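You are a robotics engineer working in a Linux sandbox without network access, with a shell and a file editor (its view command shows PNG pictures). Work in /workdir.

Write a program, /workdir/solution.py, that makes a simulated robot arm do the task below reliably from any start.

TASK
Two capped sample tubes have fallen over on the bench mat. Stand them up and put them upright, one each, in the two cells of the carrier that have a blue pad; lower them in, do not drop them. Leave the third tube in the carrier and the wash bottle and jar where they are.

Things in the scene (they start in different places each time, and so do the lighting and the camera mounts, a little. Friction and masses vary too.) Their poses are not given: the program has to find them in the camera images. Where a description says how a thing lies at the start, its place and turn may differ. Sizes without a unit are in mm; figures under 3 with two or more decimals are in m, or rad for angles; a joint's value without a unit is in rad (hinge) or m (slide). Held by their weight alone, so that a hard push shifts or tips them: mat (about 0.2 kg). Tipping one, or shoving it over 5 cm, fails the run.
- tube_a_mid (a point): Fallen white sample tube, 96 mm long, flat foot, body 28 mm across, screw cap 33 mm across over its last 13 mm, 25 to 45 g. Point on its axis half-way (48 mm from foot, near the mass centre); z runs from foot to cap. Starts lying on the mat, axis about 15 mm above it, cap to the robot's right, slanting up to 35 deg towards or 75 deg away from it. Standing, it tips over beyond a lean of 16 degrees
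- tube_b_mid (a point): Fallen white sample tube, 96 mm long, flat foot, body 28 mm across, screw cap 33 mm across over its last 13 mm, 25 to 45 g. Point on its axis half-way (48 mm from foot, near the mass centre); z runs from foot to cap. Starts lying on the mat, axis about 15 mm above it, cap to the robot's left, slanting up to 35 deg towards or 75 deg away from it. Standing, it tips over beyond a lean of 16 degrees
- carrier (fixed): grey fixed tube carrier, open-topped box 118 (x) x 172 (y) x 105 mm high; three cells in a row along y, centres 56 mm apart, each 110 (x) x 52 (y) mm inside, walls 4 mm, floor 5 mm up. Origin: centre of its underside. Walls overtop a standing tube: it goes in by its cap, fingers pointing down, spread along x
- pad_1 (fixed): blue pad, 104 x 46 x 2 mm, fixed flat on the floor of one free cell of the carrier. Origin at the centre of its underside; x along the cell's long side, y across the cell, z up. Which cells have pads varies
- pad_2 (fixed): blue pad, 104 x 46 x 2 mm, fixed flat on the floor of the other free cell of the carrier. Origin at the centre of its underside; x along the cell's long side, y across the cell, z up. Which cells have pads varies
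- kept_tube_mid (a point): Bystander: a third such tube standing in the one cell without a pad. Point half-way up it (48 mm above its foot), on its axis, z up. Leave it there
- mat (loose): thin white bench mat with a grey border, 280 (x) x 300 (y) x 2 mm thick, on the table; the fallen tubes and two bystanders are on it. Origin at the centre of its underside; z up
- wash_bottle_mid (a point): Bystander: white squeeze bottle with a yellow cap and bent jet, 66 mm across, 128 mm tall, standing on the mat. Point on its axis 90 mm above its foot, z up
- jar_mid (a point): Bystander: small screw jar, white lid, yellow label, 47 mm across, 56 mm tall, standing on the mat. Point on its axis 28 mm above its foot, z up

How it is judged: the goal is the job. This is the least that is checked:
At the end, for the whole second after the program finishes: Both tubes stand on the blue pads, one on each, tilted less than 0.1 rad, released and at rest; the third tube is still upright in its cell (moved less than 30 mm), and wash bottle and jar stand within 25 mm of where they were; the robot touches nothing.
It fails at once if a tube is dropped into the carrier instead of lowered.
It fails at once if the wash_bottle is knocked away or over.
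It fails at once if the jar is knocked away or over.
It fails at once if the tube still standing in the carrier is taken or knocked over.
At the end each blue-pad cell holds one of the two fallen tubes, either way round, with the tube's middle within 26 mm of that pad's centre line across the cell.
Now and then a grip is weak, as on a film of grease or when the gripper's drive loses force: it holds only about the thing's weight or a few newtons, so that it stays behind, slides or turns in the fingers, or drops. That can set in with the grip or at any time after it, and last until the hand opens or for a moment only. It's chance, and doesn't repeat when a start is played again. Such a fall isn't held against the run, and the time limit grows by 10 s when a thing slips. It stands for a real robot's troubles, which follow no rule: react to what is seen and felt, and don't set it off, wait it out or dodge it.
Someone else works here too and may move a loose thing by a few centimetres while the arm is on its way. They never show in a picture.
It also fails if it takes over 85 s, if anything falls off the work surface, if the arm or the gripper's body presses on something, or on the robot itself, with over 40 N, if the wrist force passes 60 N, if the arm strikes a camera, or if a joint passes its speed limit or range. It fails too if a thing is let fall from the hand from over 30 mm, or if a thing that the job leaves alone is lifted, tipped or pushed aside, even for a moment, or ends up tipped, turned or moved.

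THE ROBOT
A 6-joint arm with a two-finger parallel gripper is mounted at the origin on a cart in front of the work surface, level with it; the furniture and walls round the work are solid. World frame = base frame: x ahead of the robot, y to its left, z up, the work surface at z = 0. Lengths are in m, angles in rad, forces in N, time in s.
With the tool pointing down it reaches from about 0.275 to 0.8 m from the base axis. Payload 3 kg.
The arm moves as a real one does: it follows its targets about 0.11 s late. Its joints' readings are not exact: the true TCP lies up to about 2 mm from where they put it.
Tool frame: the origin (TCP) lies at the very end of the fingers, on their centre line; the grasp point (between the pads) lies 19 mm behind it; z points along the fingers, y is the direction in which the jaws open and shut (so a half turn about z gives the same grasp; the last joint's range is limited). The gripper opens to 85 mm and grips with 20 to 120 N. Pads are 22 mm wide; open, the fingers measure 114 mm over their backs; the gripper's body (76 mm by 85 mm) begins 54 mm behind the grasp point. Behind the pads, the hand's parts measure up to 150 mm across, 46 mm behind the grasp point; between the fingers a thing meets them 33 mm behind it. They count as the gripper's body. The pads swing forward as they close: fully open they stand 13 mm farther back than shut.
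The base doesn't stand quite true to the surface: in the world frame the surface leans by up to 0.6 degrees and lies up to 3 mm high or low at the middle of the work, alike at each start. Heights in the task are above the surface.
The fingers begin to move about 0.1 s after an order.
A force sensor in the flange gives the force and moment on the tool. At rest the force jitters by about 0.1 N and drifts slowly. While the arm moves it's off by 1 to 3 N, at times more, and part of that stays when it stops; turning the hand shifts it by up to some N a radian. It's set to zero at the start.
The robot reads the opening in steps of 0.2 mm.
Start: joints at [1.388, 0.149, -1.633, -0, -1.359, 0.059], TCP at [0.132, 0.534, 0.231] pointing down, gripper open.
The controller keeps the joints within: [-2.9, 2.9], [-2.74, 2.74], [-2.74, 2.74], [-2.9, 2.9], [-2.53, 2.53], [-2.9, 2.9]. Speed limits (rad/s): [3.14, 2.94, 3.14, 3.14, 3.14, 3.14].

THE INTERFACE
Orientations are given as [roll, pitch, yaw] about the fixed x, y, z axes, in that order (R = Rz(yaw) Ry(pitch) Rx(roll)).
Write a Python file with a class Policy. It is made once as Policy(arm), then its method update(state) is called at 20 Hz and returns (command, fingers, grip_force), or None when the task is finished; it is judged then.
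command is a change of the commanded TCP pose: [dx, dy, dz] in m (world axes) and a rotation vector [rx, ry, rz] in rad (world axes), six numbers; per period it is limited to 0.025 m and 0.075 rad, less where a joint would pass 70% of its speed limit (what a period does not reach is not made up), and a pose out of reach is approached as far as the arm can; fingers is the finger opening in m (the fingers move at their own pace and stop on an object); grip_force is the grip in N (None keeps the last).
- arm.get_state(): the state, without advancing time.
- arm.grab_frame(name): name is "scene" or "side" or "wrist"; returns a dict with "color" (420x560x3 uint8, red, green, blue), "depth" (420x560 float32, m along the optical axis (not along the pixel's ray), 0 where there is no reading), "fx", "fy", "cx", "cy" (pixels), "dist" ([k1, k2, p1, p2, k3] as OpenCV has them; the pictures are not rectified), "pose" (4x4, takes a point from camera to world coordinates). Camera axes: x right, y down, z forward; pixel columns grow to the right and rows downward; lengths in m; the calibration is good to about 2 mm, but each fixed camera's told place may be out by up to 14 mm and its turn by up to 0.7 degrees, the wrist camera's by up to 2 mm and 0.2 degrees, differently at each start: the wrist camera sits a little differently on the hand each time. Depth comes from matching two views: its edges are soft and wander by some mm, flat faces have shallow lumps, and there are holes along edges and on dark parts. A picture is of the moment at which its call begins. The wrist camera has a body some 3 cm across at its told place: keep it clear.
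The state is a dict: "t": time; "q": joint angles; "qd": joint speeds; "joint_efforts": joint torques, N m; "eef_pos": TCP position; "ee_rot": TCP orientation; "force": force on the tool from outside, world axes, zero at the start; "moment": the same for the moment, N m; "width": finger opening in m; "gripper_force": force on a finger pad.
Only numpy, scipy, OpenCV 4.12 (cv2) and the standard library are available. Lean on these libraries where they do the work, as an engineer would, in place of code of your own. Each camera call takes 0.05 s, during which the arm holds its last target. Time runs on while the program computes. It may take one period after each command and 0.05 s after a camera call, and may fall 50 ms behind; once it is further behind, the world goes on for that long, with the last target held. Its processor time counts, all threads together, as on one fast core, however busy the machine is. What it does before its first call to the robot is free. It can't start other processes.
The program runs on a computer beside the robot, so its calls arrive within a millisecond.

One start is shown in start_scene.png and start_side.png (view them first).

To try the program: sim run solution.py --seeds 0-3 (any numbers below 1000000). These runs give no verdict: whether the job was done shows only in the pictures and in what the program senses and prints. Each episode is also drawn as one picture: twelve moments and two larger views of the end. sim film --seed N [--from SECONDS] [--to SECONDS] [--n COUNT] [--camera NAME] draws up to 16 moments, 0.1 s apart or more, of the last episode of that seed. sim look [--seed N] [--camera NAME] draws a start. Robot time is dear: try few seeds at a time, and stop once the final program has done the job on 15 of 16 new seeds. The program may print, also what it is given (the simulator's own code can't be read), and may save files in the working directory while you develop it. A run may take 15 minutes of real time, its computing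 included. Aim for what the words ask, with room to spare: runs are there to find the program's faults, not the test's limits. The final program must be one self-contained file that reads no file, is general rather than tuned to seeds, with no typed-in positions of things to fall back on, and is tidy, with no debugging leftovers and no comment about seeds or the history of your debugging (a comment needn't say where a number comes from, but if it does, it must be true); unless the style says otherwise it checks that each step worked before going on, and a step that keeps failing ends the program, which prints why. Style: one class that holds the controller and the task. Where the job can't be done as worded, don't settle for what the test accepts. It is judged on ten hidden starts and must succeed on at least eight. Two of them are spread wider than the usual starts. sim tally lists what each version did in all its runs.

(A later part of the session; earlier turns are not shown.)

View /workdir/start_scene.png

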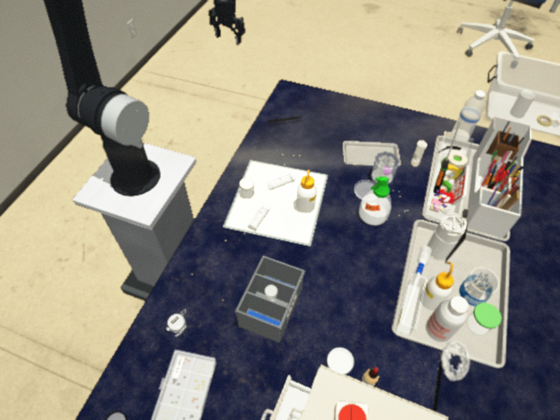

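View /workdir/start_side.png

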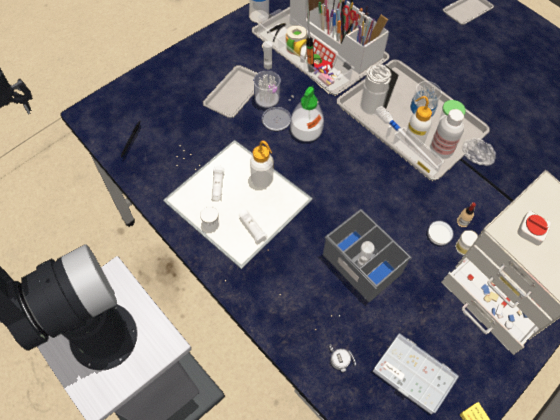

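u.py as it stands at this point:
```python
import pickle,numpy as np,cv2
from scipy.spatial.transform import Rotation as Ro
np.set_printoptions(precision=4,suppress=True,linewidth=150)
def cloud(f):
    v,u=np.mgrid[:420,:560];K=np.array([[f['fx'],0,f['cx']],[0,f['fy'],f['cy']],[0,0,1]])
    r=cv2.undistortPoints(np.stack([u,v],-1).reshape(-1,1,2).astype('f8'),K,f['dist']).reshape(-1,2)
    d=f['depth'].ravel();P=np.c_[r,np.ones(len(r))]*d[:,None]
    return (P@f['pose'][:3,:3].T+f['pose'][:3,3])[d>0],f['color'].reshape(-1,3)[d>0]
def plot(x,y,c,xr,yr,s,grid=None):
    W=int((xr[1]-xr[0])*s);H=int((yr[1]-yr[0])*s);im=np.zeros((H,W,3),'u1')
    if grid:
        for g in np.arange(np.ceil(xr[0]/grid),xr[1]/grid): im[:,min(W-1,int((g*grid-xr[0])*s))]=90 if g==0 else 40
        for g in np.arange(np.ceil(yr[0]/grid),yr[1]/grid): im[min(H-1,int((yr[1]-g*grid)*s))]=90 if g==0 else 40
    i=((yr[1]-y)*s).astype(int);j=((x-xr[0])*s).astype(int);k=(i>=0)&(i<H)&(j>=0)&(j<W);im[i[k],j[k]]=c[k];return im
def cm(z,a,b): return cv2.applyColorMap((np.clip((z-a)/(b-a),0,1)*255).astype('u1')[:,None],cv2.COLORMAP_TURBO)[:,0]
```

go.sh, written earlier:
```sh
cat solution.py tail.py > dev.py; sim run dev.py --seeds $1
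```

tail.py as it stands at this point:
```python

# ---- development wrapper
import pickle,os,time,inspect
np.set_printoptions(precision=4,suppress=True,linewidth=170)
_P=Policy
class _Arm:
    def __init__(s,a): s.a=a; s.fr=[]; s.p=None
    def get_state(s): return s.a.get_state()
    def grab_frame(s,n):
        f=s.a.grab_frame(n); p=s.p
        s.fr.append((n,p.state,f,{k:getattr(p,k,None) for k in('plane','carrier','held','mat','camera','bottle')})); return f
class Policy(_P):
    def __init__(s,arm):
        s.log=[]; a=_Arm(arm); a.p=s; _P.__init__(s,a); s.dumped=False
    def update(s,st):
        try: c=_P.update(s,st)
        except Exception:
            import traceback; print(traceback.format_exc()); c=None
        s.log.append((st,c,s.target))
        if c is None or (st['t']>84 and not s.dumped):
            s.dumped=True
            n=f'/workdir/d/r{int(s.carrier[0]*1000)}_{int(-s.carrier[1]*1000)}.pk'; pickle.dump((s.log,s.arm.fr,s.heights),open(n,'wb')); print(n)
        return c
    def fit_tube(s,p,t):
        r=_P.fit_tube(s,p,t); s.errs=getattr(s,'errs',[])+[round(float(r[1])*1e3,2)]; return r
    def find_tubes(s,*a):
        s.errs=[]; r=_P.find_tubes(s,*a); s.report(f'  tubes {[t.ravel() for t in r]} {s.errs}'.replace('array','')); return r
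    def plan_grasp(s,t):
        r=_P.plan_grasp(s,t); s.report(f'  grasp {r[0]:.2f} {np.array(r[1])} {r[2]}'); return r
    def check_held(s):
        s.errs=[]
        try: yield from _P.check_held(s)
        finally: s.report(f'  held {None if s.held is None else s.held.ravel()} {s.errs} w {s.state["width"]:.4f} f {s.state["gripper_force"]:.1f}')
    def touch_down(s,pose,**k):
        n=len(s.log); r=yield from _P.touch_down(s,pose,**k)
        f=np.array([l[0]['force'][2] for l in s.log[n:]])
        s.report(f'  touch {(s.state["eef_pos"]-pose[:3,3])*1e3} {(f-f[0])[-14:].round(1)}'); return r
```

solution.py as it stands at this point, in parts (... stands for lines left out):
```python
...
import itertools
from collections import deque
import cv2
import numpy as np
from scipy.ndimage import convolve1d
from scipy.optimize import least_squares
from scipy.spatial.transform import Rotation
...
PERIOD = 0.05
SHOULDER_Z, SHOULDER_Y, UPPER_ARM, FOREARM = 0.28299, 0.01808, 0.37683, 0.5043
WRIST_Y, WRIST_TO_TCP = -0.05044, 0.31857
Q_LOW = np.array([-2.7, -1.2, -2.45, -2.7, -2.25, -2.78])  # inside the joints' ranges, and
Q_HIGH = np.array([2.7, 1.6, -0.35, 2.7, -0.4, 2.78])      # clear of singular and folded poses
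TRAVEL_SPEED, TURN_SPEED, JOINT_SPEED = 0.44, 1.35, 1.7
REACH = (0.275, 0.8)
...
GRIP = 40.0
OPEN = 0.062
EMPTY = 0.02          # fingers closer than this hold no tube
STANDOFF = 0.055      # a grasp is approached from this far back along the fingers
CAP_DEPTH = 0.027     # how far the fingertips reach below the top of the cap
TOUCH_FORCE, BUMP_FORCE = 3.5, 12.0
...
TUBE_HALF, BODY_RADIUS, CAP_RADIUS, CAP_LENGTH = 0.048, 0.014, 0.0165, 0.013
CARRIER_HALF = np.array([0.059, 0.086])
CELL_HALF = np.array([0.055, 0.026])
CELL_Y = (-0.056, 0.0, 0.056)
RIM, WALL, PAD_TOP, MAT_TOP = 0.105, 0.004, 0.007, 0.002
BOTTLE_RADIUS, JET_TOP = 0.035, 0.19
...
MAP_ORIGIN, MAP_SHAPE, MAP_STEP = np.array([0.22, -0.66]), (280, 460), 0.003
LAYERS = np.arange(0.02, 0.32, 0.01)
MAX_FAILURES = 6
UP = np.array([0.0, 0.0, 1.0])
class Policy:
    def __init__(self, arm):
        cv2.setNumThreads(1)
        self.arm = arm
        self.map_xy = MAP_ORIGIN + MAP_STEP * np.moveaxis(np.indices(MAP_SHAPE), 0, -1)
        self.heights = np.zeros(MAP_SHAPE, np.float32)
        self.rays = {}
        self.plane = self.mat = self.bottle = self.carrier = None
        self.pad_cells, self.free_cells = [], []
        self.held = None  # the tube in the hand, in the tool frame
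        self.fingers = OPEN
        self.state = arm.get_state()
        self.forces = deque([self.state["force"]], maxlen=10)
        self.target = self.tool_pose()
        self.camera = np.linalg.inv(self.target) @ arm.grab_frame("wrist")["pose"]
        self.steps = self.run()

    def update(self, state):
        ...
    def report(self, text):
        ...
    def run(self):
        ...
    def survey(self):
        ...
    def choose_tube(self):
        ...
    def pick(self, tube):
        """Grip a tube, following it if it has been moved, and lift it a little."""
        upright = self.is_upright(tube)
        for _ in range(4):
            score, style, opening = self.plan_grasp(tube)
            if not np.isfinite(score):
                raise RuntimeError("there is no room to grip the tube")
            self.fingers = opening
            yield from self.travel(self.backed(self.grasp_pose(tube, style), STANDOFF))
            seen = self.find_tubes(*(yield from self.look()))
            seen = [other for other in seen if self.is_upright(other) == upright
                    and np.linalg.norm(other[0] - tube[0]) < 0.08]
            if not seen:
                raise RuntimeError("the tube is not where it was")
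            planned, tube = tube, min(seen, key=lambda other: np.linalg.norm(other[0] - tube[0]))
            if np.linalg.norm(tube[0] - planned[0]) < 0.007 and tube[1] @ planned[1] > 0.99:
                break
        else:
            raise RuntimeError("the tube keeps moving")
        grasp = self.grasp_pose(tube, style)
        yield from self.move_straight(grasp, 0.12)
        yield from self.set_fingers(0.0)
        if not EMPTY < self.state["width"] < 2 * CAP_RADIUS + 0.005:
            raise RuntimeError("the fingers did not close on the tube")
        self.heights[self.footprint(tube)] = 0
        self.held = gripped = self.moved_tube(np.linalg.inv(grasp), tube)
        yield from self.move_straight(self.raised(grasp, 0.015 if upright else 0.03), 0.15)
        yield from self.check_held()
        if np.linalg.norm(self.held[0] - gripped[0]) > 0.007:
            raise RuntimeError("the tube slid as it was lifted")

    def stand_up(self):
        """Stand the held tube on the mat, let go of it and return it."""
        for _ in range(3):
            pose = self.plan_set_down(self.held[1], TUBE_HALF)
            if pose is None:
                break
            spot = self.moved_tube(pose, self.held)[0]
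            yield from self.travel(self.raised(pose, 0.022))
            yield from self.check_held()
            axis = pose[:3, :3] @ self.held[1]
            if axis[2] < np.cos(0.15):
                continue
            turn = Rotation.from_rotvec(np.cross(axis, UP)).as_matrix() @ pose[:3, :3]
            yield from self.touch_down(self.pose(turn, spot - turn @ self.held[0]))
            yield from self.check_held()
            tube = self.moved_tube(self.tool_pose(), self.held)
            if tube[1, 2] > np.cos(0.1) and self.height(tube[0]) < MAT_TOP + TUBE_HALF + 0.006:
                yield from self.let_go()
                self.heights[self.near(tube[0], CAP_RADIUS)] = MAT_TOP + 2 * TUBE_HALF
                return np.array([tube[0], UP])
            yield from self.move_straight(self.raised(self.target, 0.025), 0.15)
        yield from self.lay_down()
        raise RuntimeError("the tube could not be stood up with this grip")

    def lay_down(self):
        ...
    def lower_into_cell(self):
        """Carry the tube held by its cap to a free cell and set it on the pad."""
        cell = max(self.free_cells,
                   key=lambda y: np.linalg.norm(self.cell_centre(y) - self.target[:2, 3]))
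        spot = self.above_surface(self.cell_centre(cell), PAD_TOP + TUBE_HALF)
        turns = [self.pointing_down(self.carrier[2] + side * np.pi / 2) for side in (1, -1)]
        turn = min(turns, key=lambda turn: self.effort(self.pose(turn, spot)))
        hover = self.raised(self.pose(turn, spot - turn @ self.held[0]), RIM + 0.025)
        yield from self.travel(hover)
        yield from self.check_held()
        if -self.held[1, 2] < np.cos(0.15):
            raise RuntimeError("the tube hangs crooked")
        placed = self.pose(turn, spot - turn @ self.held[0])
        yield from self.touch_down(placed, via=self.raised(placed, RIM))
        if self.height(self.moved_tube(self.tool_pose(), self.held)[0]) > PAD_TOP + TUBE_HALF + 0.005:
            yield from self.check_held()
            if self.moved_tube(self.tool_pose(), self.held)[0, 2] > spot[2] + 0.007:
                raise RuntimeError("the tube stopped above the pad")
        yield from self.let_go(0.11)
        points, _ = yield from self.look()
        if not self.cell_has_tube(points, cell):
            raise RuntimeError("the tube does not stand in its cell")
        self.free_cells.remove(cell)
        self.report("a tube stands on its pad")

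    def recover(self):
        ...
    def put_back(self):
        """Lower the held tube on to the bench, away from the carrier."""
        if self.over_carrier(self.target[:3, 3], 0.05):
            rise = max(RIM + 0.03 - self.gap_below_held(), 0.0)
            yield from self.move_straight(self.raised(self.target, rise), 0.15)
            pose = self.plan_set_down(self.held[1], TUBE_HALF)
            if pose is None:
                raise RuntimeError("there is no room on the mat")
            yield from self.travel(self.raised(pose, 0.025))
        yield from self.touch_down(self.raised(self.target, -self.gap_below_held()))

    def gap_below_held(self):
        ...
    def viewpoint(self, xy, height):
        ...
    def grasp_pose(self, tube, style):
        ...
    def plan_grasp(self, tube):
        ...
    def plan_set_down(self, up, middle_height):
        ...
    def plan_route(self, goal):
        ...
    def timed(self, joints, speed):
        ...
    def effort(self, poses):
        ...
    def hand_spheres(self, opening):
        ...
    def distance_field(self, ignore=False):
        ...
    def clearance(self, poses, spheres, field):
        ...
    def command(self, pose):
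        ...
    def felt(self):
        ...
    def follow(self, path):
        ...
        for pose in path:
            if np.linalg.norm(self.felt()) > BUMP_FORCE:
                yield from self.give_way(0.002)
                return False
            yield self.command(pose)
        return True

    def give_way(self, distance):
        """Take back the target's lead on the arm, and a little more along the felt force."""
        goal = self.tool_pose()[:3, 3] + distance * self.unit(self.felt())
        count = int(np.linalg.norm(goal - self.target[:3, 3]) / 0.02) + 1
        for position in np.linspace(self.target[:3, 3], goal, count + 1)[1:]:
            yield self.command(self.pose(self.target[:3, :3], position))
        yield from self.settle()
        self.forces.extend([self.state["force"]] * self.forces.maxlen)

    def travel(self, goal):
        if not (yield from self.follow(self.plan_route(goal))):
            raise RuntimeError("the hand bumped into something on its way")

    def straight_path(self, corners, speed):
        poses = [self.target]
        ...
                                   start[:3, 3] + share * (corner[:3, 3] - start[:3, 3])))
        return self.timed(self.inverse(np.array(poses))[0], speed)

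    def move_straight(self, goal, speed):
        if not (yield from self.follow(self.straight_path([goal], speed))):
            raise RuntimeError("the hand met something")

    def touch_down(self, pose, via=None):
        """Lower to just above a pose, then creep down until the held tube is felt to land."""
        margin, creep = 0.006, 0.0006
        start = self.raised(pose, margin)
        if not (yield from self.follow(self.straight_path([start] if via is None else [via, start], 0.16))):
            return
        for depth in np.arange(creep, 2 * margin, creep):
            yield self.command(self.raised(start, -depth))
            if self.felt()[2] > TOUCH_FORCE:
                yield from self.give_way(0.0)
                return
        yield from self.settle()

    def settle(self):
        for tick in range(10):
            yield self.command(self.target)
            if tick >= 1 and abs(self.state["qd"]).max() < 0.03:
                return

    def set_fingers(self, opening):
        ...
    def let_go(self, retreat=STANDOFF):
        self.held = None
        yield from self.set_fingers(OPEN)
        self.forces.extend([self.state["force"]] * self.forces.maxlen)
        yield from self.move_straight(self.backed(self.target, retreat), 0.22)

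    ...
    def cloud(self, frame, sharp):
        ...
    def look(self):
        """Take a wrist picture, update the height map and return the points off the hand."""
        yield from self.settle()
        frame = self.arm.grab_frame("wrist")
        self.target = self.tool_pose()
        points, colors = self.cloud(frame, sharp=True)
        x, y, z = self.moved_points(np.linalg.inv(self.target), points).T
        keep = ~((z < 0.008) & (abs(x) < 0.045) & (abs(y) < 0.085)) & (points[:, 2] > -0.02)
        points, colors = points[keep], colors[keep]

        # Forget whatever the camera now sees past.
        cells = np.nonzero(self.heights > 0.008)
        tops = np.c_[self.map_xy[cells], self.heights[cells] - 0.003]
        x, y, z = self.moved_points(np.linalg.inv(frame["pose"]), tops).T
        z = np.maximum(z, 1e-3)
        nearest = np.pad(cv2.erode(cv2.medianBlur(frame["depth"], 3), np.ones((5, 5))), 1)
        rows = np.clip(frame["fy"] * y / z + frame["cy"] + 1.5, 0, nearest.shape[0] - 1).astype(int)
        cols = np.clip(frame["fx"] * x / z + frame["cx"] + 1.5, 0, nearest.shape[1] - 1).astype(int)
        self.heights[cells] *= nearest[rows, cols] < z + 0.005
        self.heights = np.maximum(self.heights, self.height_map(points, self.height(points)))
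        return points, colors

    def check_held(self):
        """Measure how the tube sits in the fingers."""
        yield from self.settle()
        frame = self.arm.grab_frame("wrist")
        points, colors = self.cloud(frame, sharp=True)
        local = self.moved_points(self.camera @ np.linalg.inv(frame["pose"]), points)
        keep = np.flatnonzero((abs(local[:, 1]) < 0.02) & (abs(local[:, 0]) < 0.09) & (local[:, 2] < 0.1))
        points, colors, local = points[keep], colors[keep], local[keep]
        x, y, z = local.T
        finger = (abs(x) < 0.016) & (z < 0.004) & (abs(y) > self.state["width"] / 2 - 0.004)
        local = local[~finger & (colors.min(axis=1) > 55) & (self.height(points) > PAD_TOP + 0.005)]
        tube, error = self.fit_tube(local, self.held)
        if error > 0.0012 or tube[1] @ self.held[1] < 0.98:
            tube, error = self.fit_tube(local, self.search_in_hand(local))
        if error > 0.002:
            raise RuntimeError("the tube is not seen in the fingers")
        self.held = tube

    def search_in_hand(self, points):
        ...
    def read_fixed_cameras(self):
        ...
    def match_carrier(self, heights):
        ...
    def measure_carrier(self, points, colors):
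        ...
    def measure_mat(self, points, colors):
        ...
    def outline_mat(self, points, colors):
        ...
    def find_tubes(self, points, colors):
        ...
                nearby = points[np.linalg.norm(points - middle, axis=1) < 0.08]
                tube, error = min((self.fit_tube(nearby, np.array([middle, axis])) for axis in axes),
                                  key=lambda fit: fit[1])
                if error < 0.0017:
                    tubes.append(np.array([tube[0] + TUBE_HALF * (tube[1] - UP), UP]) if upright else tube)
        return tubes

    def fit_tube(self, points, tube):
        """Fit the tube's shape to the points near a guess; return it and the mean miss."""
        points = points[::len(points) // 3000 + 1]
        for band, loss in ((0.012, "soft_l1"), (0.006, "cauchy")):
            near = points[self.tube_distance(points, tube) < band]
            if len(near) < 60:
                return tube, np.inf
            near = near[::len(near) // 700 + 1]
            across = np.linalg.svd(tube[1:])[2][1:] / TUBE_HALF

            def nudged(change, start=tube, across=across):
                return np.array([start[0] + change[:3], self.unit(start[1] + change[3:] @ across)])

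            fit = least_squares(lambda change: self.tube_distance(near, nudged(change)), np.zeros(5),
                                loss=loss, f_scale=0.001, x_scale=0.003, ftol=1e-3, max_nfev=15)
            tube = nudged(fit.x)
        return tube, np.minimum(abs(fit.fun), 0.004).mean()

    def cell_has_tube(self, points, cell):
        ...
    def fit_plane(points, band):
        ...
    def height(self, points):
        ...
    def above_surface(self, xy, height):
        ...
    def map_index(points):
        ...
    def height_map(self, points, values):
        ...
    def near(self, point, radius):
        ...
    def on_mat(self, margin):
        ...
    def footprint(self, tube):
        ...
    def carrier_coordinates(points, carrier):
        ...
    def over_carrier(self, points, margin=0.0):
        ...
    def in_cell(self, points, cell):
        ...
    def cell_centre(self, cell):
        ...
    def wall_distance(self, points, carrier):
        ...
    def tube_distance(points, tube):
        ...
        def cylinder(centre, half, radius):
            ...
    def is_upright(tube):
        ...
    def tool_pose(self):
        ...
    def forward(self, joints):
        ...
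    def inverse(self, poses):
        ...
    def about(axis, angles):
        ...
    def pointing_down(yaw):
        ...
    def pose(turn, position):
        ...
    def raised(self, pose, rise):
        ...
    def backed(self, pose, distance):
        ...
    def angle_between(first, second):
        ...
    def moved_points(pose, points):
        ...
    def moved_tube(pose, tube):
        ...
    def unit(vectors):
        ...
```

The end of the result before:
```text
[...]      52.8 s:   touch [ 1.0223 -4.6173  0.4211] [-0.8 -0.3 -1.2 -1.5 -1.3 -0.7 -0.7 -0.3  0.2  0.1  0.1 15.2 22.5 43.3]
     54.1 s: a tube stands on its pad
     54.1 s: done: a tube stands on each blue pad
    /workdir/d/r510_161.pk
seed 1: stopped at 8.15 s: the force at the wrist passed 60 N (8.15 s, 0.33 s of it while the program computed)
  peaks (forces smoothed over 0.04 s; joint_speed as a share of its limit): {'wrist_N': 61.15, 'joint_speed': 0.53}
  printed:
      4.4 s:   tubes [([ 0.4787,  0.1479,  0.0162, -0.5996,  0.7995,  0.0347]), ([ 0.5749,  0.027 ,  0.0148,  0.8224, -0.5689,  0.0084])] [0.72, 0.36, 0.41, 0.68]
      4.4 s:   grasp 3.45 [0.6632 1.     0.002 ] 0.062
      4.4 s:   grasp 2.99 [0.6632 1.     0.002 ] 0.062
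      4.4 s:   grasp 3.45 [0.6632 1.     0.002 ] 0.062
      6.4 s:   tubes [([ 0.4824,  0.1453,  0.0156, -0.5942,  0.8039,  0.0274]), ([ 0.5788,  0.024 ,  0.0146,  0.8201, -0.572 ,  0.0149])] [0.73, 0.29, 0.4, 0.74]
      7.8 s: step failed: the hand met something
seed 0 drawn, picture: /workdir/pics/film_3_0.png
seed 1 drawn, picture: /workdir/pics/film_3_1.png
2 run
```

```bash
cd /workdir; cat > lg.py <<'E'
from u import *
import sys
log,fr,H=pickle.load(open(sys.argv[1],'rb'))
np.set_printoptions(precision=1,floatmode='fixed',sign=' ')
for a,b in zip(sys.argv[2::2],sys.argv[3::2]):
  for s,c,T in log:
    if float(a)<=s['t']<=float(b):
        e=(Ro.from_euler('xyz',s['ee_rot'])*Ro.from_matrix(T[:3,:3]).inv()).as_rotvec()
        print(f"{s['t']:.2f}",s['eef_pos']*1e3,(s['eef_pos']-T[:3,3])*1e3,e*1e3,'F',s['force'],f"w{s['width']*1e3:.1f} g{s['gripper_force']:.1f} qd{abs(s['qd']).max():.2f}")
  print()
E
python3 lg.py d/r510_161.pk 14.2 15.9 50.8 53.2
```

View /workdir/pics/film_3_0.png

```text
14.23 [ 491.4  219.4  121.6] [ 2.1 -2.1 -7.0] [-12.0  53.0 -91.0] F [-3.1  0.1 -0.1] w61.9 g0.0 qd0.66
14.28 [ 489.9  218.6  122.6] [ 0.8 -2.7 -6.0] [ -3.9  36.8 -63.6] F [-2.4 -0.1 -0.3] w61.9 g0.0 qd0.50
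14.33 [ 488.9  218.1  123.4] [-0.2 -3.3 -5.2] [  2.2  23.6 -41.5] F [-2.5 -0.2 -0.4] w61.9 g0.0 qd0.33
14.38 [ 488.3  217.8  123.9] [-0.7 -3.6 -4.7] [  5.7  15.3 -27.5] F [-2.6 -0.6 -0.2] w61.9 g0.0 qd0.19
14.43 [ 488.4  217.8  124.3] [-0.7 -3.6 -4.3] [  6.6  10.1 -18.8] F [-2.3 -0.7 -1.0] w61.9 g0.0 qd0.10
14.48 [ 488.7  218.1  124.6] [-0.4 -3.2 -4.0] [  6.3   6.8 -13.1] F [-2.3 -0.1 -0.1] w61.9 g0.0 qd0.05
14.53 [ 488.8  218.7  124.7] [-0.1 -0.0  0.7] [ 0.1  0.1 -0.1] F [-2.3 -0.0  0.1] w61.9 g0.0 qd0.03
14.63 [ 488.7  219.7  124.8] [-0.4  1.0  3.0] [-0.2 -1.5  4.0] F [-2.5 -0.5 -1.0] w61.9 g0.0 qd0.02
14.68 [ 488.6  220.1  124.7] [-0.8  1.2  6.7] [ 0.0 -2.0  4.8] F [-2.6  0.4 -1.0] w61.9 g0.0 qd0.03
14.73 [ 488.6  220.5  124.2] [-1.0  1.5 11.4] [ 0.8 -3.1  5.2] F [-2.7 -0.0 -0.4] w61.9 g0.0 qd0.07
14.78 [ 489.1  220.9  123.3] [-1.0  1.8 16.6] [ 2.3 -5.6  5.4] F [-2.4  0.2 -0.0] w61.9 g0.0 qd0.13
14.83 [ 490.0  221.5  121.8] [-0.5  2.2 21.0] [ 4.3 -9.4  5.6] F [-3.0 -0.4  0.7] w61.9 g0.0 qd0.18
14.88 [ 490.7  221.9  118.2] [-0.1  2.6 23.4] [  5.5 -11.8   5.8] F [-2.3 -0.5  0.2] w61.9 g0.0 qd0.22
14.93 [ 491.1  222.1  112.6] [-0.2  2.6 23.8] [  5.5 -11.9   6.0] F [-2.4  0.5  0.1] w61.9 g0.0 qd0.23
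14.98 [ 491.1  222.1  105.8] [-0.6  2.5 22.9] [  4.6 -10.4   6.2] F [-3.4  0.5 -0.4] w61.9 g0.0 qd0.24
15.03 [ 491.0  222.0   98.6] [-1.0  2.2 20.8] [ 3.3 -8.3  6.4] F [-2.9 -0.7  0.2] w61.9 g0.0 qd0.24
15.08 [ 490.9  221.9   91.6] [-1.2  2.1 17.3] [ 2.0 -6.7  6.9] F [-3.1  1.1 -0.2] w61.9 g0.0 qd0.23
15.13 [ 491.0  221.9   85.3] [-1.3  2.0 13.0] [ 0.8 -5.7  7.6] F [-3.9  0.1 -0.6] w61.9 g0.0 qd0.21
15.18 [ 491.1  221.8   79.9] [-1.3  1.9  8.3] [-0.2 -5.0  8.3] F [-2.3  0.8 -0.2] w61.9 g0.0 qd0.16
15.23 [ 491.1  221.8   76.0] [-1.3  1.9  4.4] [-1.1 -4.5  9.0] F [-2.0  0.1 -0.9] w61.9 g0.0 qd0.11
15.28 [ 491.1  221.8   73.6] [-1.2  1.9  2.0] [-1.7 -4.1  9.4] F [-2.2 -0.0 -0.8] w61.9 g0.0 qd0.06
15.33 [ 491.2  221.8   72.6] [-1.2  1.9  1.0] [-1.8 -4.2  9.6] F [-2.6  0.1 -0.6] w61.9 g0.0 qd0.02
15.38 [ 491.4  221.9   72.5] [-1.0  2.0  0.9] [-1.7 -4.7  9.7] F [-2.9 -0.4 -0.6] w56.2 g0.0 qd0.01
15.43 [ 491.5  221.9   72.5] [-0.9  2.0  0.9] [-1.6 -5.0  9.7] F [-2.7 -0.2 -0.5] w48.9 g0.0 qd0.00
15.48 [ 491.5  221.9   72.5] [-0.8  2.0  0.9] [-1.5 -5.2  9.7] F [-3.2 -0.1 -0.4] w41.3 g0.0 qd0.00
15.53 [ 491.5  221.9   72.5] [-0.8  2.0  0.9] [-1.5 -5.3  9.7] F [-2.9 -0.3 -0.6] w33.9 g0.0 qd0.00
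15.58 [ 491.6  222.0   72.7] [-0.7  2.1  1.1] [-1.4 -5.5  9.8] F [-3.5 -0.6 14.0] w30.1 g38.4 qd0.00
15.63 [ 491.6  222.0   72.7] [-0.7  2.1  1.1] [-1.4 -5.5  9.8] F [-2.8 -0.3 12.2] w30.1 g38.5 qd0.00
15.68 [ 491.6  222.0   72.7] [-0.0  0.0 -2.0] [-1.4 -5.5  9.8] F [-2.5 -0.3 12.3] w30.1 g38.5 qd0.00
15.73 [ 491.6  222.0   72.7] [-0.0  0.0 -2.0] [-1.4 -5.5  9.8] F [-2.6 -0.6 12.4] w30.1 g38.5 qd0.00
15.78 [ 491.4  222.5   72.7] [-0.2  0.5 -2.0] [-1.4 -5.6 10.8] F [-1.8 -1.0 12.2] w30.1 g38.5 qd0.02
15.83 [ 491.3  222.9   72.7] [-0.4  1.0 -2.4] [-1.9 -5.9 12.4] F [-2.2 -1.2 12.5] w30.1 g38.5 qd0.02
15.88 [ 491.2  223.1   72.7] [-0.4  1.2 -3.3] [-2.4 -6.2 13.6] F [-1.9 -1.1 11.7] w30.1 g38.5 qd0.01

50.83 [ 508.0 -101.4  249.4] [  6.1   7.8  38.5] [ 1.0 -7.7 -7.9] F [-3.6 -1.0  0.7] w30.3 g39.5 qd0.44
50.88 [ 506.3 -107.4  239.6] [  4.8   1.8  35.0] [  0.5 -10.2  -8.8] F [-3.6 -0.4 -0.2] w30.3 g39.5 qd0.44
50.92 [ 505.1 -110.5  229.4] [ 3.8 -1.3 27.2] [  0.4 -10.7  -9.0] F [-3.6 -1.2 -0.7] w30.3 g39.5 qd0.40
50.98 [ 504.3 -111.6  220.1] [ 2.9 -2.4 18.3] [ 0.5 -9.9 -8.4] F [-2.7  0.1 -2.0] w30.3 g39.5 qd0.30
51.02 [ 503.6 -111.8  213.0] [ 2.2 -2.6 11.2] [ 0.7 -8.4 -7.5] F [-2.9 -0.1 -1.2] w30.3 g39.5 qd0.21
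51.08 [ 503.1 -111.7  208.2] [ 1.8 -2.5  6.4] [ 1.0 -6.6 -6.8] F [-1.8  0.4 -1.5] w30.3 g39.5 qd0.11
51.12 [ 502.8 -111.7  205.3] [ 1.4 -2.5  3.5] [ 1.3 -4.9 -6.5] F [-3.0 -0.3 -1.1] w30.3 g39.5 qd0.06
51.17 [ 502.6 -111.9  203.8] [ 1.3 -2.7  2.0] [ 0.7 -3.7 -6.1] F [-3.1  0.5 -1.2] w30.3 g39.5 qd0.03
51.23 [ 502.5 -112.2  202.8] [ 1.2 -3.0  2.0] [-0.2 -2.9 -5.8] F [-2.1  0.9 -0.3] w30.3 g39.5 qd0.02
51.33 [ 502.3 -112.2  201.4] [ 1.0 -3.0  3.6] [-0.2 -1.7 -5.7] F [-2.2  0.6 -0.4] w30.3 g39.5 qd0.02
51.38 [ 502.2 -112.2  200.4] [ 0.8 -2.9  7.6] [-0.1 -1.1 -5.6] F [-1.8  0.6 -0.4] w30.3 g39.5 qd0.04
51.42 [ 502.1 -112.2  198.7] [ 0.8 -2.9 12.9] [-0.1 -1.0 -5.6] F [-2.6  0.4  0.4] w30.3 g39.5 qd0.10
51.48 [ 502.2 -112.2  195.4] [ 0.9 -2.9 17.6] [-0.2 -1.2 -5.6] F [-2.0  1.0  0.6] w30.3 g39.5 qd0.17
51.52 [ 502.2 -112.2  190.3] [ 1.0 -2.9 20.5] [-0.2 -1.4 -5.5] F [-2.1  0.3  1.1] w30.3 g39.5 qd0.25
51.58 [ 502.1 -112.2  183.4] [ 0.9 -2.8 21.6] [-0.1 -1.1 -5.5] F [-2.4  0.6 -0.4] w30.3 g39.5 qd0.30
51.62 [ 501.8 -112.1  175.4] [ 0.6 -2.8 21.6] [-0.0 -0.2 -5.4] F [-2.8  0.2  0.3] w30.3 g39.5 qd0.32
51.67 [ 501.4 -112.1  166.9] [ 0.2 -2.7 21.1] [ 0.2  1.0 -5.4] F [-3.0  0.1 -0.5] w30.3 g39.5 qd0.32
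51.73 [ 501.1 -112.0  158.6] [-0.1 -2.7 20.9] [ 0.3  2.0 -5.4] F [-2.1 -0.1 -0.1] w30.3 g39.5 qd0.32
51.77 [ 501.0 -112.0  150.5] [-0.2 -2.7 20.7] [ 0.4  2.4 -5.4] F [-2.5 -0.1 -0.8] w30.3 g39.5 qd0.33
51.83 [ 501.0 -112.0  142.5] [-0.2 -2.7 20.8] [ 0.4  2.4 -5.4] F [-2.5  0.0 -0.6] w30.3 g39.5 qd0.33
51.88 [ 501.0 -112.0  134.6] [-0.2 -2.7 20.8] [ 0.4  2.4 -5.4] F [-3.5  0.1 -0.3] w30.3 g39.5 qd0.33
51.92 [ 501.0 -112.0  126.6] [-0.2 -2.7 20.8] [ 0.4  2.3 -5.4] F [-3.2  0.3 -1.2] w30.3 g39.5 qd0.33
51.98 [ 501.0 -112.0  118.6] [-0.2 -2.7 20.8] [ 0.4  2.3 -5.4] F [-3.1 -0.2 -0.5] w30.3 g39.5 qd0.33
52.02 [ 501.0 -112.0  110.6] [-0.2 -2.7 20.4] [ 0.4  2.3 -5.4] F [-2.7  0.1 -0.9] w30.3 g39.5 qd0.33
52.08 [ 501.0 -112.0  102.7] [-0.2 -2.7 18.4] [ 0.4  2.3 -5.4] F [-2.6  0.8 -1.1] w30.3 g39.5 qd0.33
52.12 [ 500.9 -112.0   94.8] [-0.2 -2.7 14.5] [ 0.4  2.4 -5.4] F [-2.6  0.1 -0.6] w30.3 g39.5 qd0.31
52.17 [ 500.8 -112.0   87.6] [-0.3 -2.7  9.3] [ 0.5  2.7 -5.4] F [-2.1  0.9 -1.5] w30.3 g39.5 qd0.27
52.23 [ 500.6 -111.9   81.6] [-0.6 -2.6  3.8] [ 0.6  3.4 -5.4] F [-2.5  0.8 -1.8] w30.3 g39.5 qd0.20
52.27 [ 500.3 -111.9   77.3] [-0.8 -2.6  0.1] [ 0.7  4.1 -5.4] F [-2.8  0.1 -1.6] w30.3 g39.5 qd0.12
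52.33 [ 500.3 -111.9   75.0] [-0.9 -2.6 -1.6] [ 0.7  4.4 -5.4] F [-2.9 -0.1 -1.1] w30.3 g39.5 qd0.06
52.38 [ 500.5 -111.9   74.1] [-0.6 -2.6 -1.9] [ 0.6  3.9 -5.4] F [-2.8 -0.5 -1.0] w30.3 g39.5 qd0.04
52.42 [ 500.9 -112.0   73.8] [-0.2 -2.7 -1.6] [ 0.4  2.7 -5.4] F [-3.3 -0.5 -0.6] w30.3 g39.5 qd0.03
52.48 [ 501.3 -112.1   73.7] [ 0.2 -2.7 -1.1] [ 0.2  1.5 -5.4] F [-2.5 -0.5 -0.2] w30.3 g39.5 qd0.03
52.52 [ 501.5 -112.1   73.4] [ 0.4 -2.8 -0.9] [ 0.1  0.7 -5.4] F [-2.8 -0.4 -0.2] w30.3 g39.5 qd0.03
52.58 [ 501.6 -112.1   72.8] [ 0.4 -2.8 -0.8] [ 0.1  0.5 -5.4] F [-2.4 -0.3 -0.2] w30.3 g39.5 qd0.03
52.62 [ 501.7 -112.3   72.5] [ 0.0  0.0  0.0] [-0.5  0.4 -5.0] F [-3.6 -0.1 14.9] w30.3 g40.7 qd0.03
52.67 [ 501.8 -112.7   72.4] [ 0.2 -0.4 -0.1] [-1.8  0.2 -4.2] F [-3.4  0.4 22.2] w30.3 g41.2 qd0.02
52.73 [ 502.0 -113.2   72.3] [ 0.3 -0.9 -0.2] [-2.2 -0.2 -2.6] F [-4.6  3.1 43.0] w30.3 g42.7 qd0.04
52.77 [ 502.1 -113.9   72.2] [ 0.5 -1.6 -0.3] [-2.4 -0.8 -2.3] F [-4.4  4.1 49.5] w30.3 g43.0 qd0.02
52.83 [ 502.3 -114.4   72.3] [ 0.6 -2.1 -0.2] [-2.5 -1.1 -2.2] F [-4.4  3.8 47.4] w30.3 g42.9 qd0.01
52.88 [ 502.3 -114.6   72.3] [ 0.7 -2.3 -0.2] [-2.5 -1.2 -2.1] F [-4.8  4.4 48.4] w30.3 g42.9 qd0.01
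52.92 [ 502.1 -114.7   71.3] [ 0.4 -2.4 -1.2] [-2.3 -0.6 -2.2] F [-1.1 -0.6  2.5] w36.3 g0.0 qd0.04
52.98 [ 502.0 -114.8   70.2] [ 0.3 -2.5 -2.3] [-2.2  0.4 -2.3] F [-1.6  0.3  1.2] w43.5 g0.0 qd0.04
53.02 [ 501.6 -114.8   69.5] [-0.0 -2.5 -3.0] [-1.9  1.6 -2.5] F [-2.2  0.4  0.2] w51.0 g0.0 qd0.02
53.08 [ 501.5 -114.9   69.1] [-0.2 -2.6 -3.4] [-1.8  2.3 -2.7] F [-2.8  0.7  0.1] w58.4 g0.0 qd0.01
53.12 [ 501.4 -115.0   69.0] [-0.3 -2.8 -3.5] [-1.8  2.6 -2.9] F [-2.8  0.6  0.1] w61.9 g0.0 qd0.00
53.17 [ 501.3 -115.2   69.0] [-0.3 -2.9 -3.5] [-1.8  2.6 -3.2] F [-2.4  0.5  0.5] w61.9 g0.0 qd0.00
```

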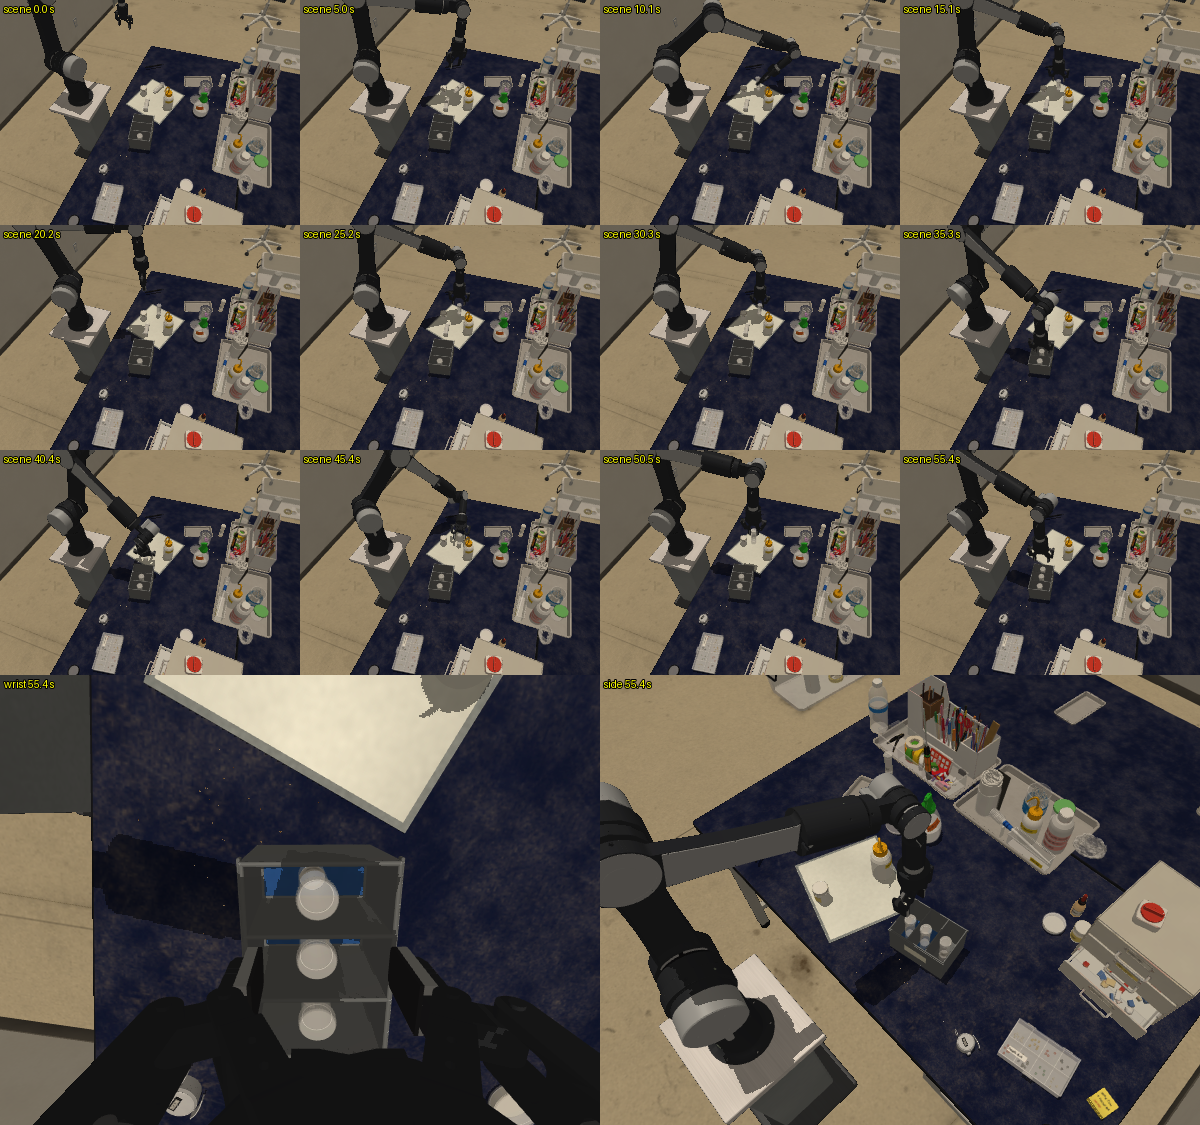

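```bash
cd /workdir; cat > ed.py <<'E'
def edit(*pairs,f='solution.py'):
    s=open(f).read()
    for a,b in zip(pairs[::2],pairs[1::2]):
        assert s.count(a)==1,(s.count(a),a)
        s=s.replace(a,b)
    open(f,'w').write(s)
def between(a,b,new,f='solution.py'):
    s=open(f).read();i=s.index(a);j=s.index(b,i);open(f,'w').write(s[:i]+new+s[j:])
E
python3 - <<'E'
from ed import *
edit('''        self.target = self.tool_pose()
        points, colors = self.cloud(frame, sharp=True)
        x, y, z = self.moved_points(np.linalg.inv(self.target), points).T''','''        points, colors = self.cloud(frame, sharp=True)
        x, y, z = self.moved_points(self.camera @ np.linalg.inv(frame["pose"]), points).T''',
'''        yield from self.move_straight(self.raised(grasp, 0.015 if upright else 0.03), 0.15)''','''        yield from self.lift(0.015 if upright else 0.025)''',
'''yield from self.move_straight(self.raised(self.target, 0.025), 0.15)''','''yield from self.lift(0.025)''',
'''            rise = max(RIM + 0.03 - self.gap_below_held(), 0.0)
            yield from self.move_straight(self.raised(self.target, rise), 0.15)''','''            yield from self.lift(max(RIM + 0.03 - self.gap_below_held(), 0.0))''')
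between('    def give_way','    def travel','''    def zero_force(self):
        self.forces.extend([self.state["force"]] * self.forces.maxlen)

    def give_way(self, distance):
        """Take back the target's lead on the arm, and a little more along the felt force."""
        goal = self.state["eef_pos"] + distance * self.unit(self.felt())
        count = int(np.linalg.norm(goal - self.target[:3, 3]) / 0.02) + 1
        for position in np.linspace(self.target[:3, 3], goal, count + 1)[1:]:
            yield self.command(self.pose(self.target[:3, :3], position))
        yield from self.settle()
        self.zero_force()

''')
between('    def touch_down','    def settle','''    def lift(self, rise):
        """Go straight up. The load that comes off the surface meanwhile is no bump."""
        for pose in self.straight_path([self.raised(self.target, rise)], 0.15):
            yield self.command(pose)
        self.zero_force()

    def touch_down(self, pose, via=()):
        """Lower to just above a pose, then creep down until the held tube is felt to land."""
        rises = np.r_[np.arange(0.012, 0.005, -0.0015), np.arange(0.005, -0.006, -0.0005)]
        if not (yield from self.follow(self.straight_path([*via, self.raised(pose, rises[0])], 0.15))):
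            return
        for rise in rises[1:]:
            yield self.command(self.raised(pose, rise))
            if self.felt()[2] > TOUCH_FORCE:
                yield from self.give_way(0.0)
                return
        yield from self.settle()

''')
edit('via=self.raised(placed, RIM)','via=[self.raised(placed, RIM)]','''        self.forces.extend([self.state["force"]] * self.forces.maxlen)
        yield from self.move_straight(self.backed''','''        self.zero_force()
        yield from self.move_straight(self.backed''')
between('class _Arm','    def fit_tube','''class _Arm:
    def __init__(s,a): s.a=a; s.p=None
    def get_state(s): return s.a.get_state()
    def grab_frame(s,n):
        f=s.a.grab_frame(n); p=s.p
        p.dump('f',(n,p.state,f,{k:getattr(p,k,None) for k in('plane','carrier','held','mat','camera','bottle','heights','target')})); return f
class Policy(_P):
    def __init__(s,arm):
        n=f'/workdir/d/r{os.urandom(2).hex()}.pk'; print(n); s.fh=open(n,'wb')
        s.log=[]; a=_Arm(arm); a.p=s; _P.__init__(s,a)
    def dump(s,k,x): pickle.dump((k,x),s.fh); s.fh.flush()
    def update(s,st):
        try: c=_P.update(s,st)
        except Exception:
            import traceback; print(traceback.format_exc()); c=None
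        s.log.append((st,c,s.target)); s.dump('l',s.log[-1])
        weak=s.held is not None and st['gripper_force']<25
        if weak!=getattr(s,'weak',False): s.report(f'  WEAK {weak} {st["gripper_force"]:.1f}')
        s.weak=weak
        big=np.linalg.norm(st['force'])>25
        if big and not getattr(s,'big',0): s.report(f'  FORCE {st["force"]}')
        s.big=big
        return c
''',f='tail.py')
open('u.py','a').write('''
def load(n):
    f=open(f'd/{n}.pk','rb');o={'l':[],'f':[]}
    try:
        while 1: k,x=pickle.load(f);o[k].append(x)
    except EOFError: return o['l'],o['f']
''')
edit("log,fr,H=pickle.load(open(sys.argv[1],'rb'))","log,fr=load(sys.argv[1])",f='lg.py')
E
sh go.sh 1-3
```

```text
seed 1: ran (42.28 s, 0.62 s of it while the program computed)
  peaks (forces smoothed over 0.04 s; joint_speed as a share of its limit): {'wrist_N': 13.54, 'joint_speed': 0.53}
  printed:
    /workdir/d/rcab4.pk
      4.5 s:   tubes [([ 0.4779,  0.1488,  0.0163, -0.6022,  0.7974,  0.0376]), ([ 0.5759,  0.0262,  0.0149,  0.8224, -0.5688,  0.0086]), ([0.6234, 0.1131, 0.0521, 0.    , 0.    , 1.    ])] [0.71, 0.36, 0.37, 0.71, 1.46]
      4.5 s:   grasp 3.45 [0.6632 1.     0.002 ] 0.062
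      4.5 s:   grasp 3.11 [0.6632 1.     0.002 ] 0.062
      4.5 s:   grasp -inf 1.498585999236168 0.062
      4.5 s:   grasp 3.45 [0.6632 1.     0.002 ] 0.062
      6.5 s:   tubes [([ 0.4825,  0.1454,  0.0156, -0.5953,  0.803 ,  0.0271]), ([ 0.5786,  0.0242,  0.0146,  0.8194, -0.573 ,  0.0157])] [0.73, 0.25, 0.41, 0.78]
      8.2 s:   held [ 0.0015 -0.0013 -0.0053 -0.785  -0.006  -0.6194] [0.23] w 0.0260 f 41.2
     10.5 s:   held [ 0.0015 -0.0013 -0.0053 -0.7854 -0.0044 -0.619 ] [0.25] w 0.0260 f 41.2
     11.8 s:   touch [0.2852 0.3411 1.8496] [-0.3 -0.8  0.  -0.1 -0.9 -0.3 -0.2 -0.3 -0.2 -0.  -0.7  6.4  8.3  5.8]
     11.9 s:   held [ 0.0017 -0.0013 -0.0051 -0.7834 -0.0015 -0.6216] [0.25] w 0.0260 f 41.5
     12.9 s:   grasp 8.16 1.498585999236168 0.062
     14.4 s:   tubes [([0.4927, 0.1661, 0.0498, 0.    , 0.    , 1.    ])] [0.24]
     16.1 s:   held [ 0.0005 -0.0013  0.0214 -0.0074 -0.0001 -1.    ] [0.2] w 0.0305 f 39.5
     18.3 s:   held [ 0.0004 -0.0013  0.0214 -0.0083  0.0015 -1.    ] [0.21] w 0.0305 f 39.5
     20.2 s:   touch [ 0.138  -0.3506  1.7827] [ 0.7  0.5  0.7  0.5  0.4 -0.3  0.3 -0.1  0.6  0.5  0.2  8.5 11.2 10.9]
     21.5 s: a tube stands on its pad
     23.4 s:   tubes [([ 0.5754,  0.0267,  0.0149,  0.8208, -0.5709,  0.0174]), ([0.6236, 0.1122, 0.0515, 0.    , 0.    , 1.    ])] [0.38, 0.71, 1.44]
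     23.4 s:   grasp 3.00 [0.6632 1.     0.002 ] 0.062
     23.4 s:   grasp -inf 1.498585999236168 0.062
     23.4 s:   grasp 3.00 [0.6632 1.     0.002 ] 0.062
     26.0 s:   tubes [([ 0.5773,  0.0237,  0.0157,  0.8205, -0.5714,  0.0173])] [0.25, 0.7]
     27.6 s:   held [ 0.0017 -0.0012 -0.0041 -0.7854 -0.004  -0.619 ] [0.24] w 0.0260 f 41.3
     30.4 s:   held [ 0.0019 -0.0013 -0.004  -0.7867 -0.0059 -0.6174] [0.24] w 0.0260 f 41.3
     31.5 s:   touch [-0.3815 -0.3074  2.0267] [-0.6 -0.3 -0.8 -0.5 -1.5 -1.1 -0.7 -0.5 -0.3  0.  -0.8  3.3  9.9  6.9]
     31.6 s:   held [ 0.0019 -0.0013 -0.0041 -0.7886 -0.0016 -0.6148] [0.24] w 0.0260 f 41.7
     32.7 s:   grasp 7.88 2.022184774834467 0.062
     34.2 s:   tubes [([0.5251, 0.1334, 0.0496, 0.    , 0.    , 1.    ])] [0.24]
     35.9 s:   held [ 0.0012 -0.0011  0.0215 -0.0036 -0.0015 -1.    ] [0.21] w 0.0303 f 39.5
     37.6 s:   held [ 0.0012 -0.0012  0.0215 -0.0043 -0.0014 -1.    ] [0.2] w 0.0303 f 39.5
     39.6 s:   touch [0.4747 0.0834 1.5061] [ 0.2  0.4  0.5  0.5  0.8  0.7  0.8  0.1  0.2  0.3  3.9 12.5 14.1 14.3]
     40.9 s: a tube stands on its pad
     40.9 s: done: a tube stands on each blue pad
seed 2: ran (42.79 s, 0.59 s of it while the program computed)
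  peaks (forces smoothed over 0.04 s; joint_speed as a share of its limit): {'wrist_N': 17.06, 'joint_speed': 0.53}
  printed:
    /workdir/d/rabec.pk
      4.5 s:   tubes [([ 0.5495,  0.0219,  0.0138,  0.165 , -0.9861,  0.0185]), ([0.5742, 0.1785, 0.0141, 0.6766, 0.7361, 0.018 ])] [0.37, 0.72, 0.43, 0.73]
      4.5 s:   grasp 3.42 [0.6632 1.     0.002 ] 0.062
      4.5 s:   grasp 2.54 [ 0.6632 -1.      0.002 ] 0.062
      4.5 s:   grasp 3.42 [0.6632 1.     0.002 ] 0.062
      6.7 s:   tubes [([ 0.5537,  0.0222,  0.0149,  0.163 , -0.9865,  0.0161]), ([0.5782, 0.1792, 0.0155, 0.6787, 0.734 , 0.0247])] [0.27, 0.7, 0.37, 0.72]
      8.4 s:   held [ 0.001   0.0004 -0.0051 -0.7848 -0.005  -0.6197] [0.24] w 0.0260 f 41.6
     12.0 s:   held [ 0.0011  0.0005 -0.0051 -0.7849 -0.0054 -0.6196] [0.25] w 0.0260 f 41.6
     12.8 s:   touch [-0.9657  1.0473  4.8125] [-1.7 -0.6  0.2  0.4 -0.3 -0.2 -0.6 -1.  -0.4 -1.  -0.1 14.  18.8 11.2]
     12.9 s:   held [ 0.0013  0.0005 -0.005  -0.788  -0.0045 -0.6157] [0.27] w 0.0260 f 42.5
     14.0 s:   grasp 8.22 4.35314400747977 0.062
     15.5 s:   tubes [([0.5398, 0.0263, 0.0485, 0.    , 0.    , 1.    ])] [0.24]
     16.9 s:   WEAK True 9.0
     17.0 s:   WEAK False 39.4
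     17.2 s:   held [-0.0004 -0.0036  0.023   0.0329  0.1024 -0.9942] [0.21] w 0.0303 f 39.4
     18.8 s:   held [-0.0004 -0.0036  0.023   0.0294  0.1019 -0.9944] [0.22] w 0.0303 f 39.5
     20.6 s:   touch [ 0.181  -0.1767  2.6803] [-0.5 -0.6  0.1 -0.4 -0.4 -0.3 -0.6 -0.6  0.  -0.5 -0.   3.3  7.1  7.1]
     21.9 s: a tube stands on its pad
     24.1 s:   tubes [([0.5735, 0.178 , 0.0142, 0.6764, 0.7363, 0.0166])] [0.37, 0.76]
     24.1 s:   grasp 2.53 [ 0.6632 -1.      0.002 ] 0.062
     24.1 s:   grasp 2.53 [ 0.6632 -1.      0.002 ] 0.062
     25.7 s:   tubes [([0.5739, 0.1747, 0.017 , 0.6781, 0.7349, 0.0131])] [0.23, 0.47]
     27.5 s:   held [-0.0017  0.0003 -0.0047  0.788   0.0037 -0.6157] [0.22] w 0.0259 f 41.9
     30.1 s:   held [-0.0018  0.0006 -0.0048  0.7883  0.0017 -0.6153] [0.24] w 0.0259 f 41.9
     31.3 s:   touch [-1.1251  0.4132  1.0498] [ 0.6  0.3  0.1 -0.1 -0.2  0.   0.4  0.6  0.3  0.2  0.5  7.2 10.2  5.5]
     31.4 s:   held [-0.0018  0.0003 -0.0048  0.7912  0.0015 -0.6116] [0.22] w 0.0259 f 42.2
     32.4 s:   grasp 8.15 1.211551353889977 0.062
     34.1 s:   tubes [([0.5766, 0.2025, 0.0486, 0.    , 0.    , 1.    ])] [0.23]
     35.8 s:   held [-0.0006  0.0011  0.0215 -0.0007 -0.0096 -1.    ] [0.2] w 0.0305 f 39.5
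     38.2 s:   held [-0.0007  0.0008  0.0215  0.0009 -0.005  -1.    ] [0.2] w 0.0305 f 39.5
     40.1 s:   touch [0.3214 0.0407 1.8472] [ 0.7  0.2  0.6  0.6  0.8  1.2  1.1  1.   0.5  0.3  0.9  9.4 11.1 11. ]
     41.4 s: a tube stands on its pad
     41.4 s: done: a tube stands on each blue pad
seed 3: ran (52.6 s, 0.8 s of it while the program computed)
  peaks (forces smoothed over 0.04 s; joint_speed as a share of its limit): {'wrist_N': 18.0, 'joint_speed': 0.53}
  printed:
    /workdir/d/r2974.pk
      4.3 s:   tubes [([0.531 , 0.2242, 0.0166, 0.5613, 0.8273, 0.0226]), ([ 0.5917,  0.0956,  0.0154,  0.9189, -0.3943,  0.0112])] [0.38, 0.67, 0.38, 0.69]
      4.3 s:   grasp 1.50 [ 0.7854 -1.      0.014 ] 0.062
      4.3 s:   grasp 1.86 [0.6632 1.     0.014 ] 0.048
      4.3 s:   grasp 1.86 [0.6632 1.     0.014 ] 0.048
      7.3 s:   tubes [([0.5324, 0.2235, 0.0174, 0.5632, 0.8261, 0.021 ]), ([ 0.5918,  0.0957,  0.0166,  0.9212, -0.3888,  0.0155])] [0.34, 0.71, 0.26, 0.71]
      8.5 s:   WEAK True 13.5
      8.9 s:   held [ 0.0038  0.0001  0.0092 -0.6016  0.0049 -0.7988] [0.22, 0.22] w 0.0268 f 8.5
      8.9 s: step failed: the tube slid as it was lifted
     10.7 s:   touch [ 0.1627  0.4855 -4.6891] [0.7 0.7 0.5 0.9 0.7 0.5 0.7 0.4 0.1 0.2 1.1 1.2 0.5 0.3]
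     10.7 s:   WEAK False 8.4
     14.4 s:   tubes [([0.5303, 0.2232, 0.0166, 0.5584, 0.8294, 0.0186]), ([ 0.5917,  0.0945,  0.0154,  0.9181, -0.3961,  0.0169])] [0.31, 0.69, 0.38, 0.66]
     14.4 s:   grasp 1.08 [ 0.7854 -1.      0.014 ] 0.048
     14.4 s:   grasp 2.05 [0.7854 1.     0.014 ] 0.062
     14.4 s:   grasp 2.05 [0.7854 1.     0.014 ] 0.062
     17.4 s:   tubes [([0.5322, 0.2235, 0.0176, 0.5577, 0.8296, 0.0253]), ([ 0.5933,  0.0941,  0.0167,  0.9216, -0.3871,  0.0282])] [0.31, 0.75, 0.26, 0.67]
     19.1 s:   held [ 0.0107  0.0003  0.005  -0.7043 -0.0007 -0.7099] [0.24] w 0.0262 f 38.8
     21.6 s:   held [ 0.0108  0.0002  0.005  -0.7042 -0.0013 -0.71  ] [0.24] w 0.0262 f 38.9
     23.0 s:   touch [0.4484 0.2746 0.7775] [ 0.6  0.5  0.8  0.9  0.7  0.6  0.8  0.5  0.9  0.8  0.5  7.9 10.3  9.5]
     23.1 s:   held [ 0.0108  0.0002  0.0048 -0.7071  0.0016 -0.7071] [0.23] w 0.0262 f 38.9
     24.1 s:   grasp 7.99 1.559394125989986 0.062
     25.7 s:   tubes [([0.5327, 0.2233, 0.0169, 0.5612, 0.8274, 0.0214]), ([0.5619, 0.0976, 0.0499, 0.    , 0.    , 1.    ])] [0.31, 0.34, 0.22]
     27.0 s:   WEAK True 24.6
     27.0 s:   WEAK False 27.8
     27.4 s:   held [-0.001  -0.0006  0.0211  0.0124  0.0282 -0.9995] [0.2] w 0.0305 f 27.9
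     29.3 s:   held [-0.0009 -0.0007  0.021   0.0115  0.029  -0.9995] [0.21] w 0.0305 f 27.9
     31.4 s:   touch [ 0.6419  0.2431 -0.0155] [ 0.5  0.3  0.1  0.1  0.3  0.6  0.2  2.8  2.9  3.1  3.4 13.2 17.6 17.7]
     32.7 s: a tube stands on its pad
     34.4 s:   tubes [([0.5305, 0.2232, 0.0167, 0.554 , 0.8321, 0.0245])] [0.34, 0.71]
     34.4 s:   grasp 1.08 [ 0.7854 -1.      0.014 ] 0.048
     34.4 s:   grasp 1.08 [ 0.7854 -1.      0.014 ] 0.048
     36.1 s:   tubes [([0.5314, 0.2212, 0.0173, 0.5552, 0.8316, 0.0129])] [0.25, 0.4]
     37.8 s:   held [-0.0105 -0.      0.0047  0.7093  0.004  -0.7048] [0.22] w 0.0262 f 37.4
     40.5 s:   held [-0.0106  0.0008  0.0047  0.7051  0.0053 -0.7091] [0.22] w 0.0262 f 37.4
     41.9 s:   touch [0.0809 0.6755 0.726 ] [-0.1 -0.5 -0.2 -0.5 -0.5 -0.2 -0.2 -0.5 -0.6 -0.2  0.3 13.  14.3 13.2]
     42.0 s:   held [-0.0106 -0.0002  0.0045  0.7143  0.0001 -0.6999] [0.22] w 0.0262 f 37.2
     43.0 s:   grasp 7.85 1.8211935137891353 0.062
     44.5 s:   tubes [([0.5243, 0.2219, 0.0503, 0.    , 0.    , 1.    ])] [0.23]
     46.2 s:   held [-0.0003  0.0003  0.0216 -0.0019  0.0013 -1.    ] [0.21] w 0.0305 f 39.5
     48.0 s:   held [-0.0005  0.0002  0.0216  0.0007  0.0037 -1.    ] [0.18] w 0.0305 f 39.5
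     50.0 s:   touch [0.2394 0.1706 1.3375] [ 0.6  1.   0.6  1.8  1.8  1.   0.4  0.3  1.1  0.9  0.8 14.4 16.9 16.8]
     51.2 s: a tube stands on its pad
     51.2 s: done: a tube stands on each blue pad
seed 1 drawn, picture: /workdir/pics/film_6_1.png
seed 2 drawn, picture: /workdir/pics/film_6_2.png
seed 3 drawn, picture: /workdir/pics/film_6_3.png
3 run
```

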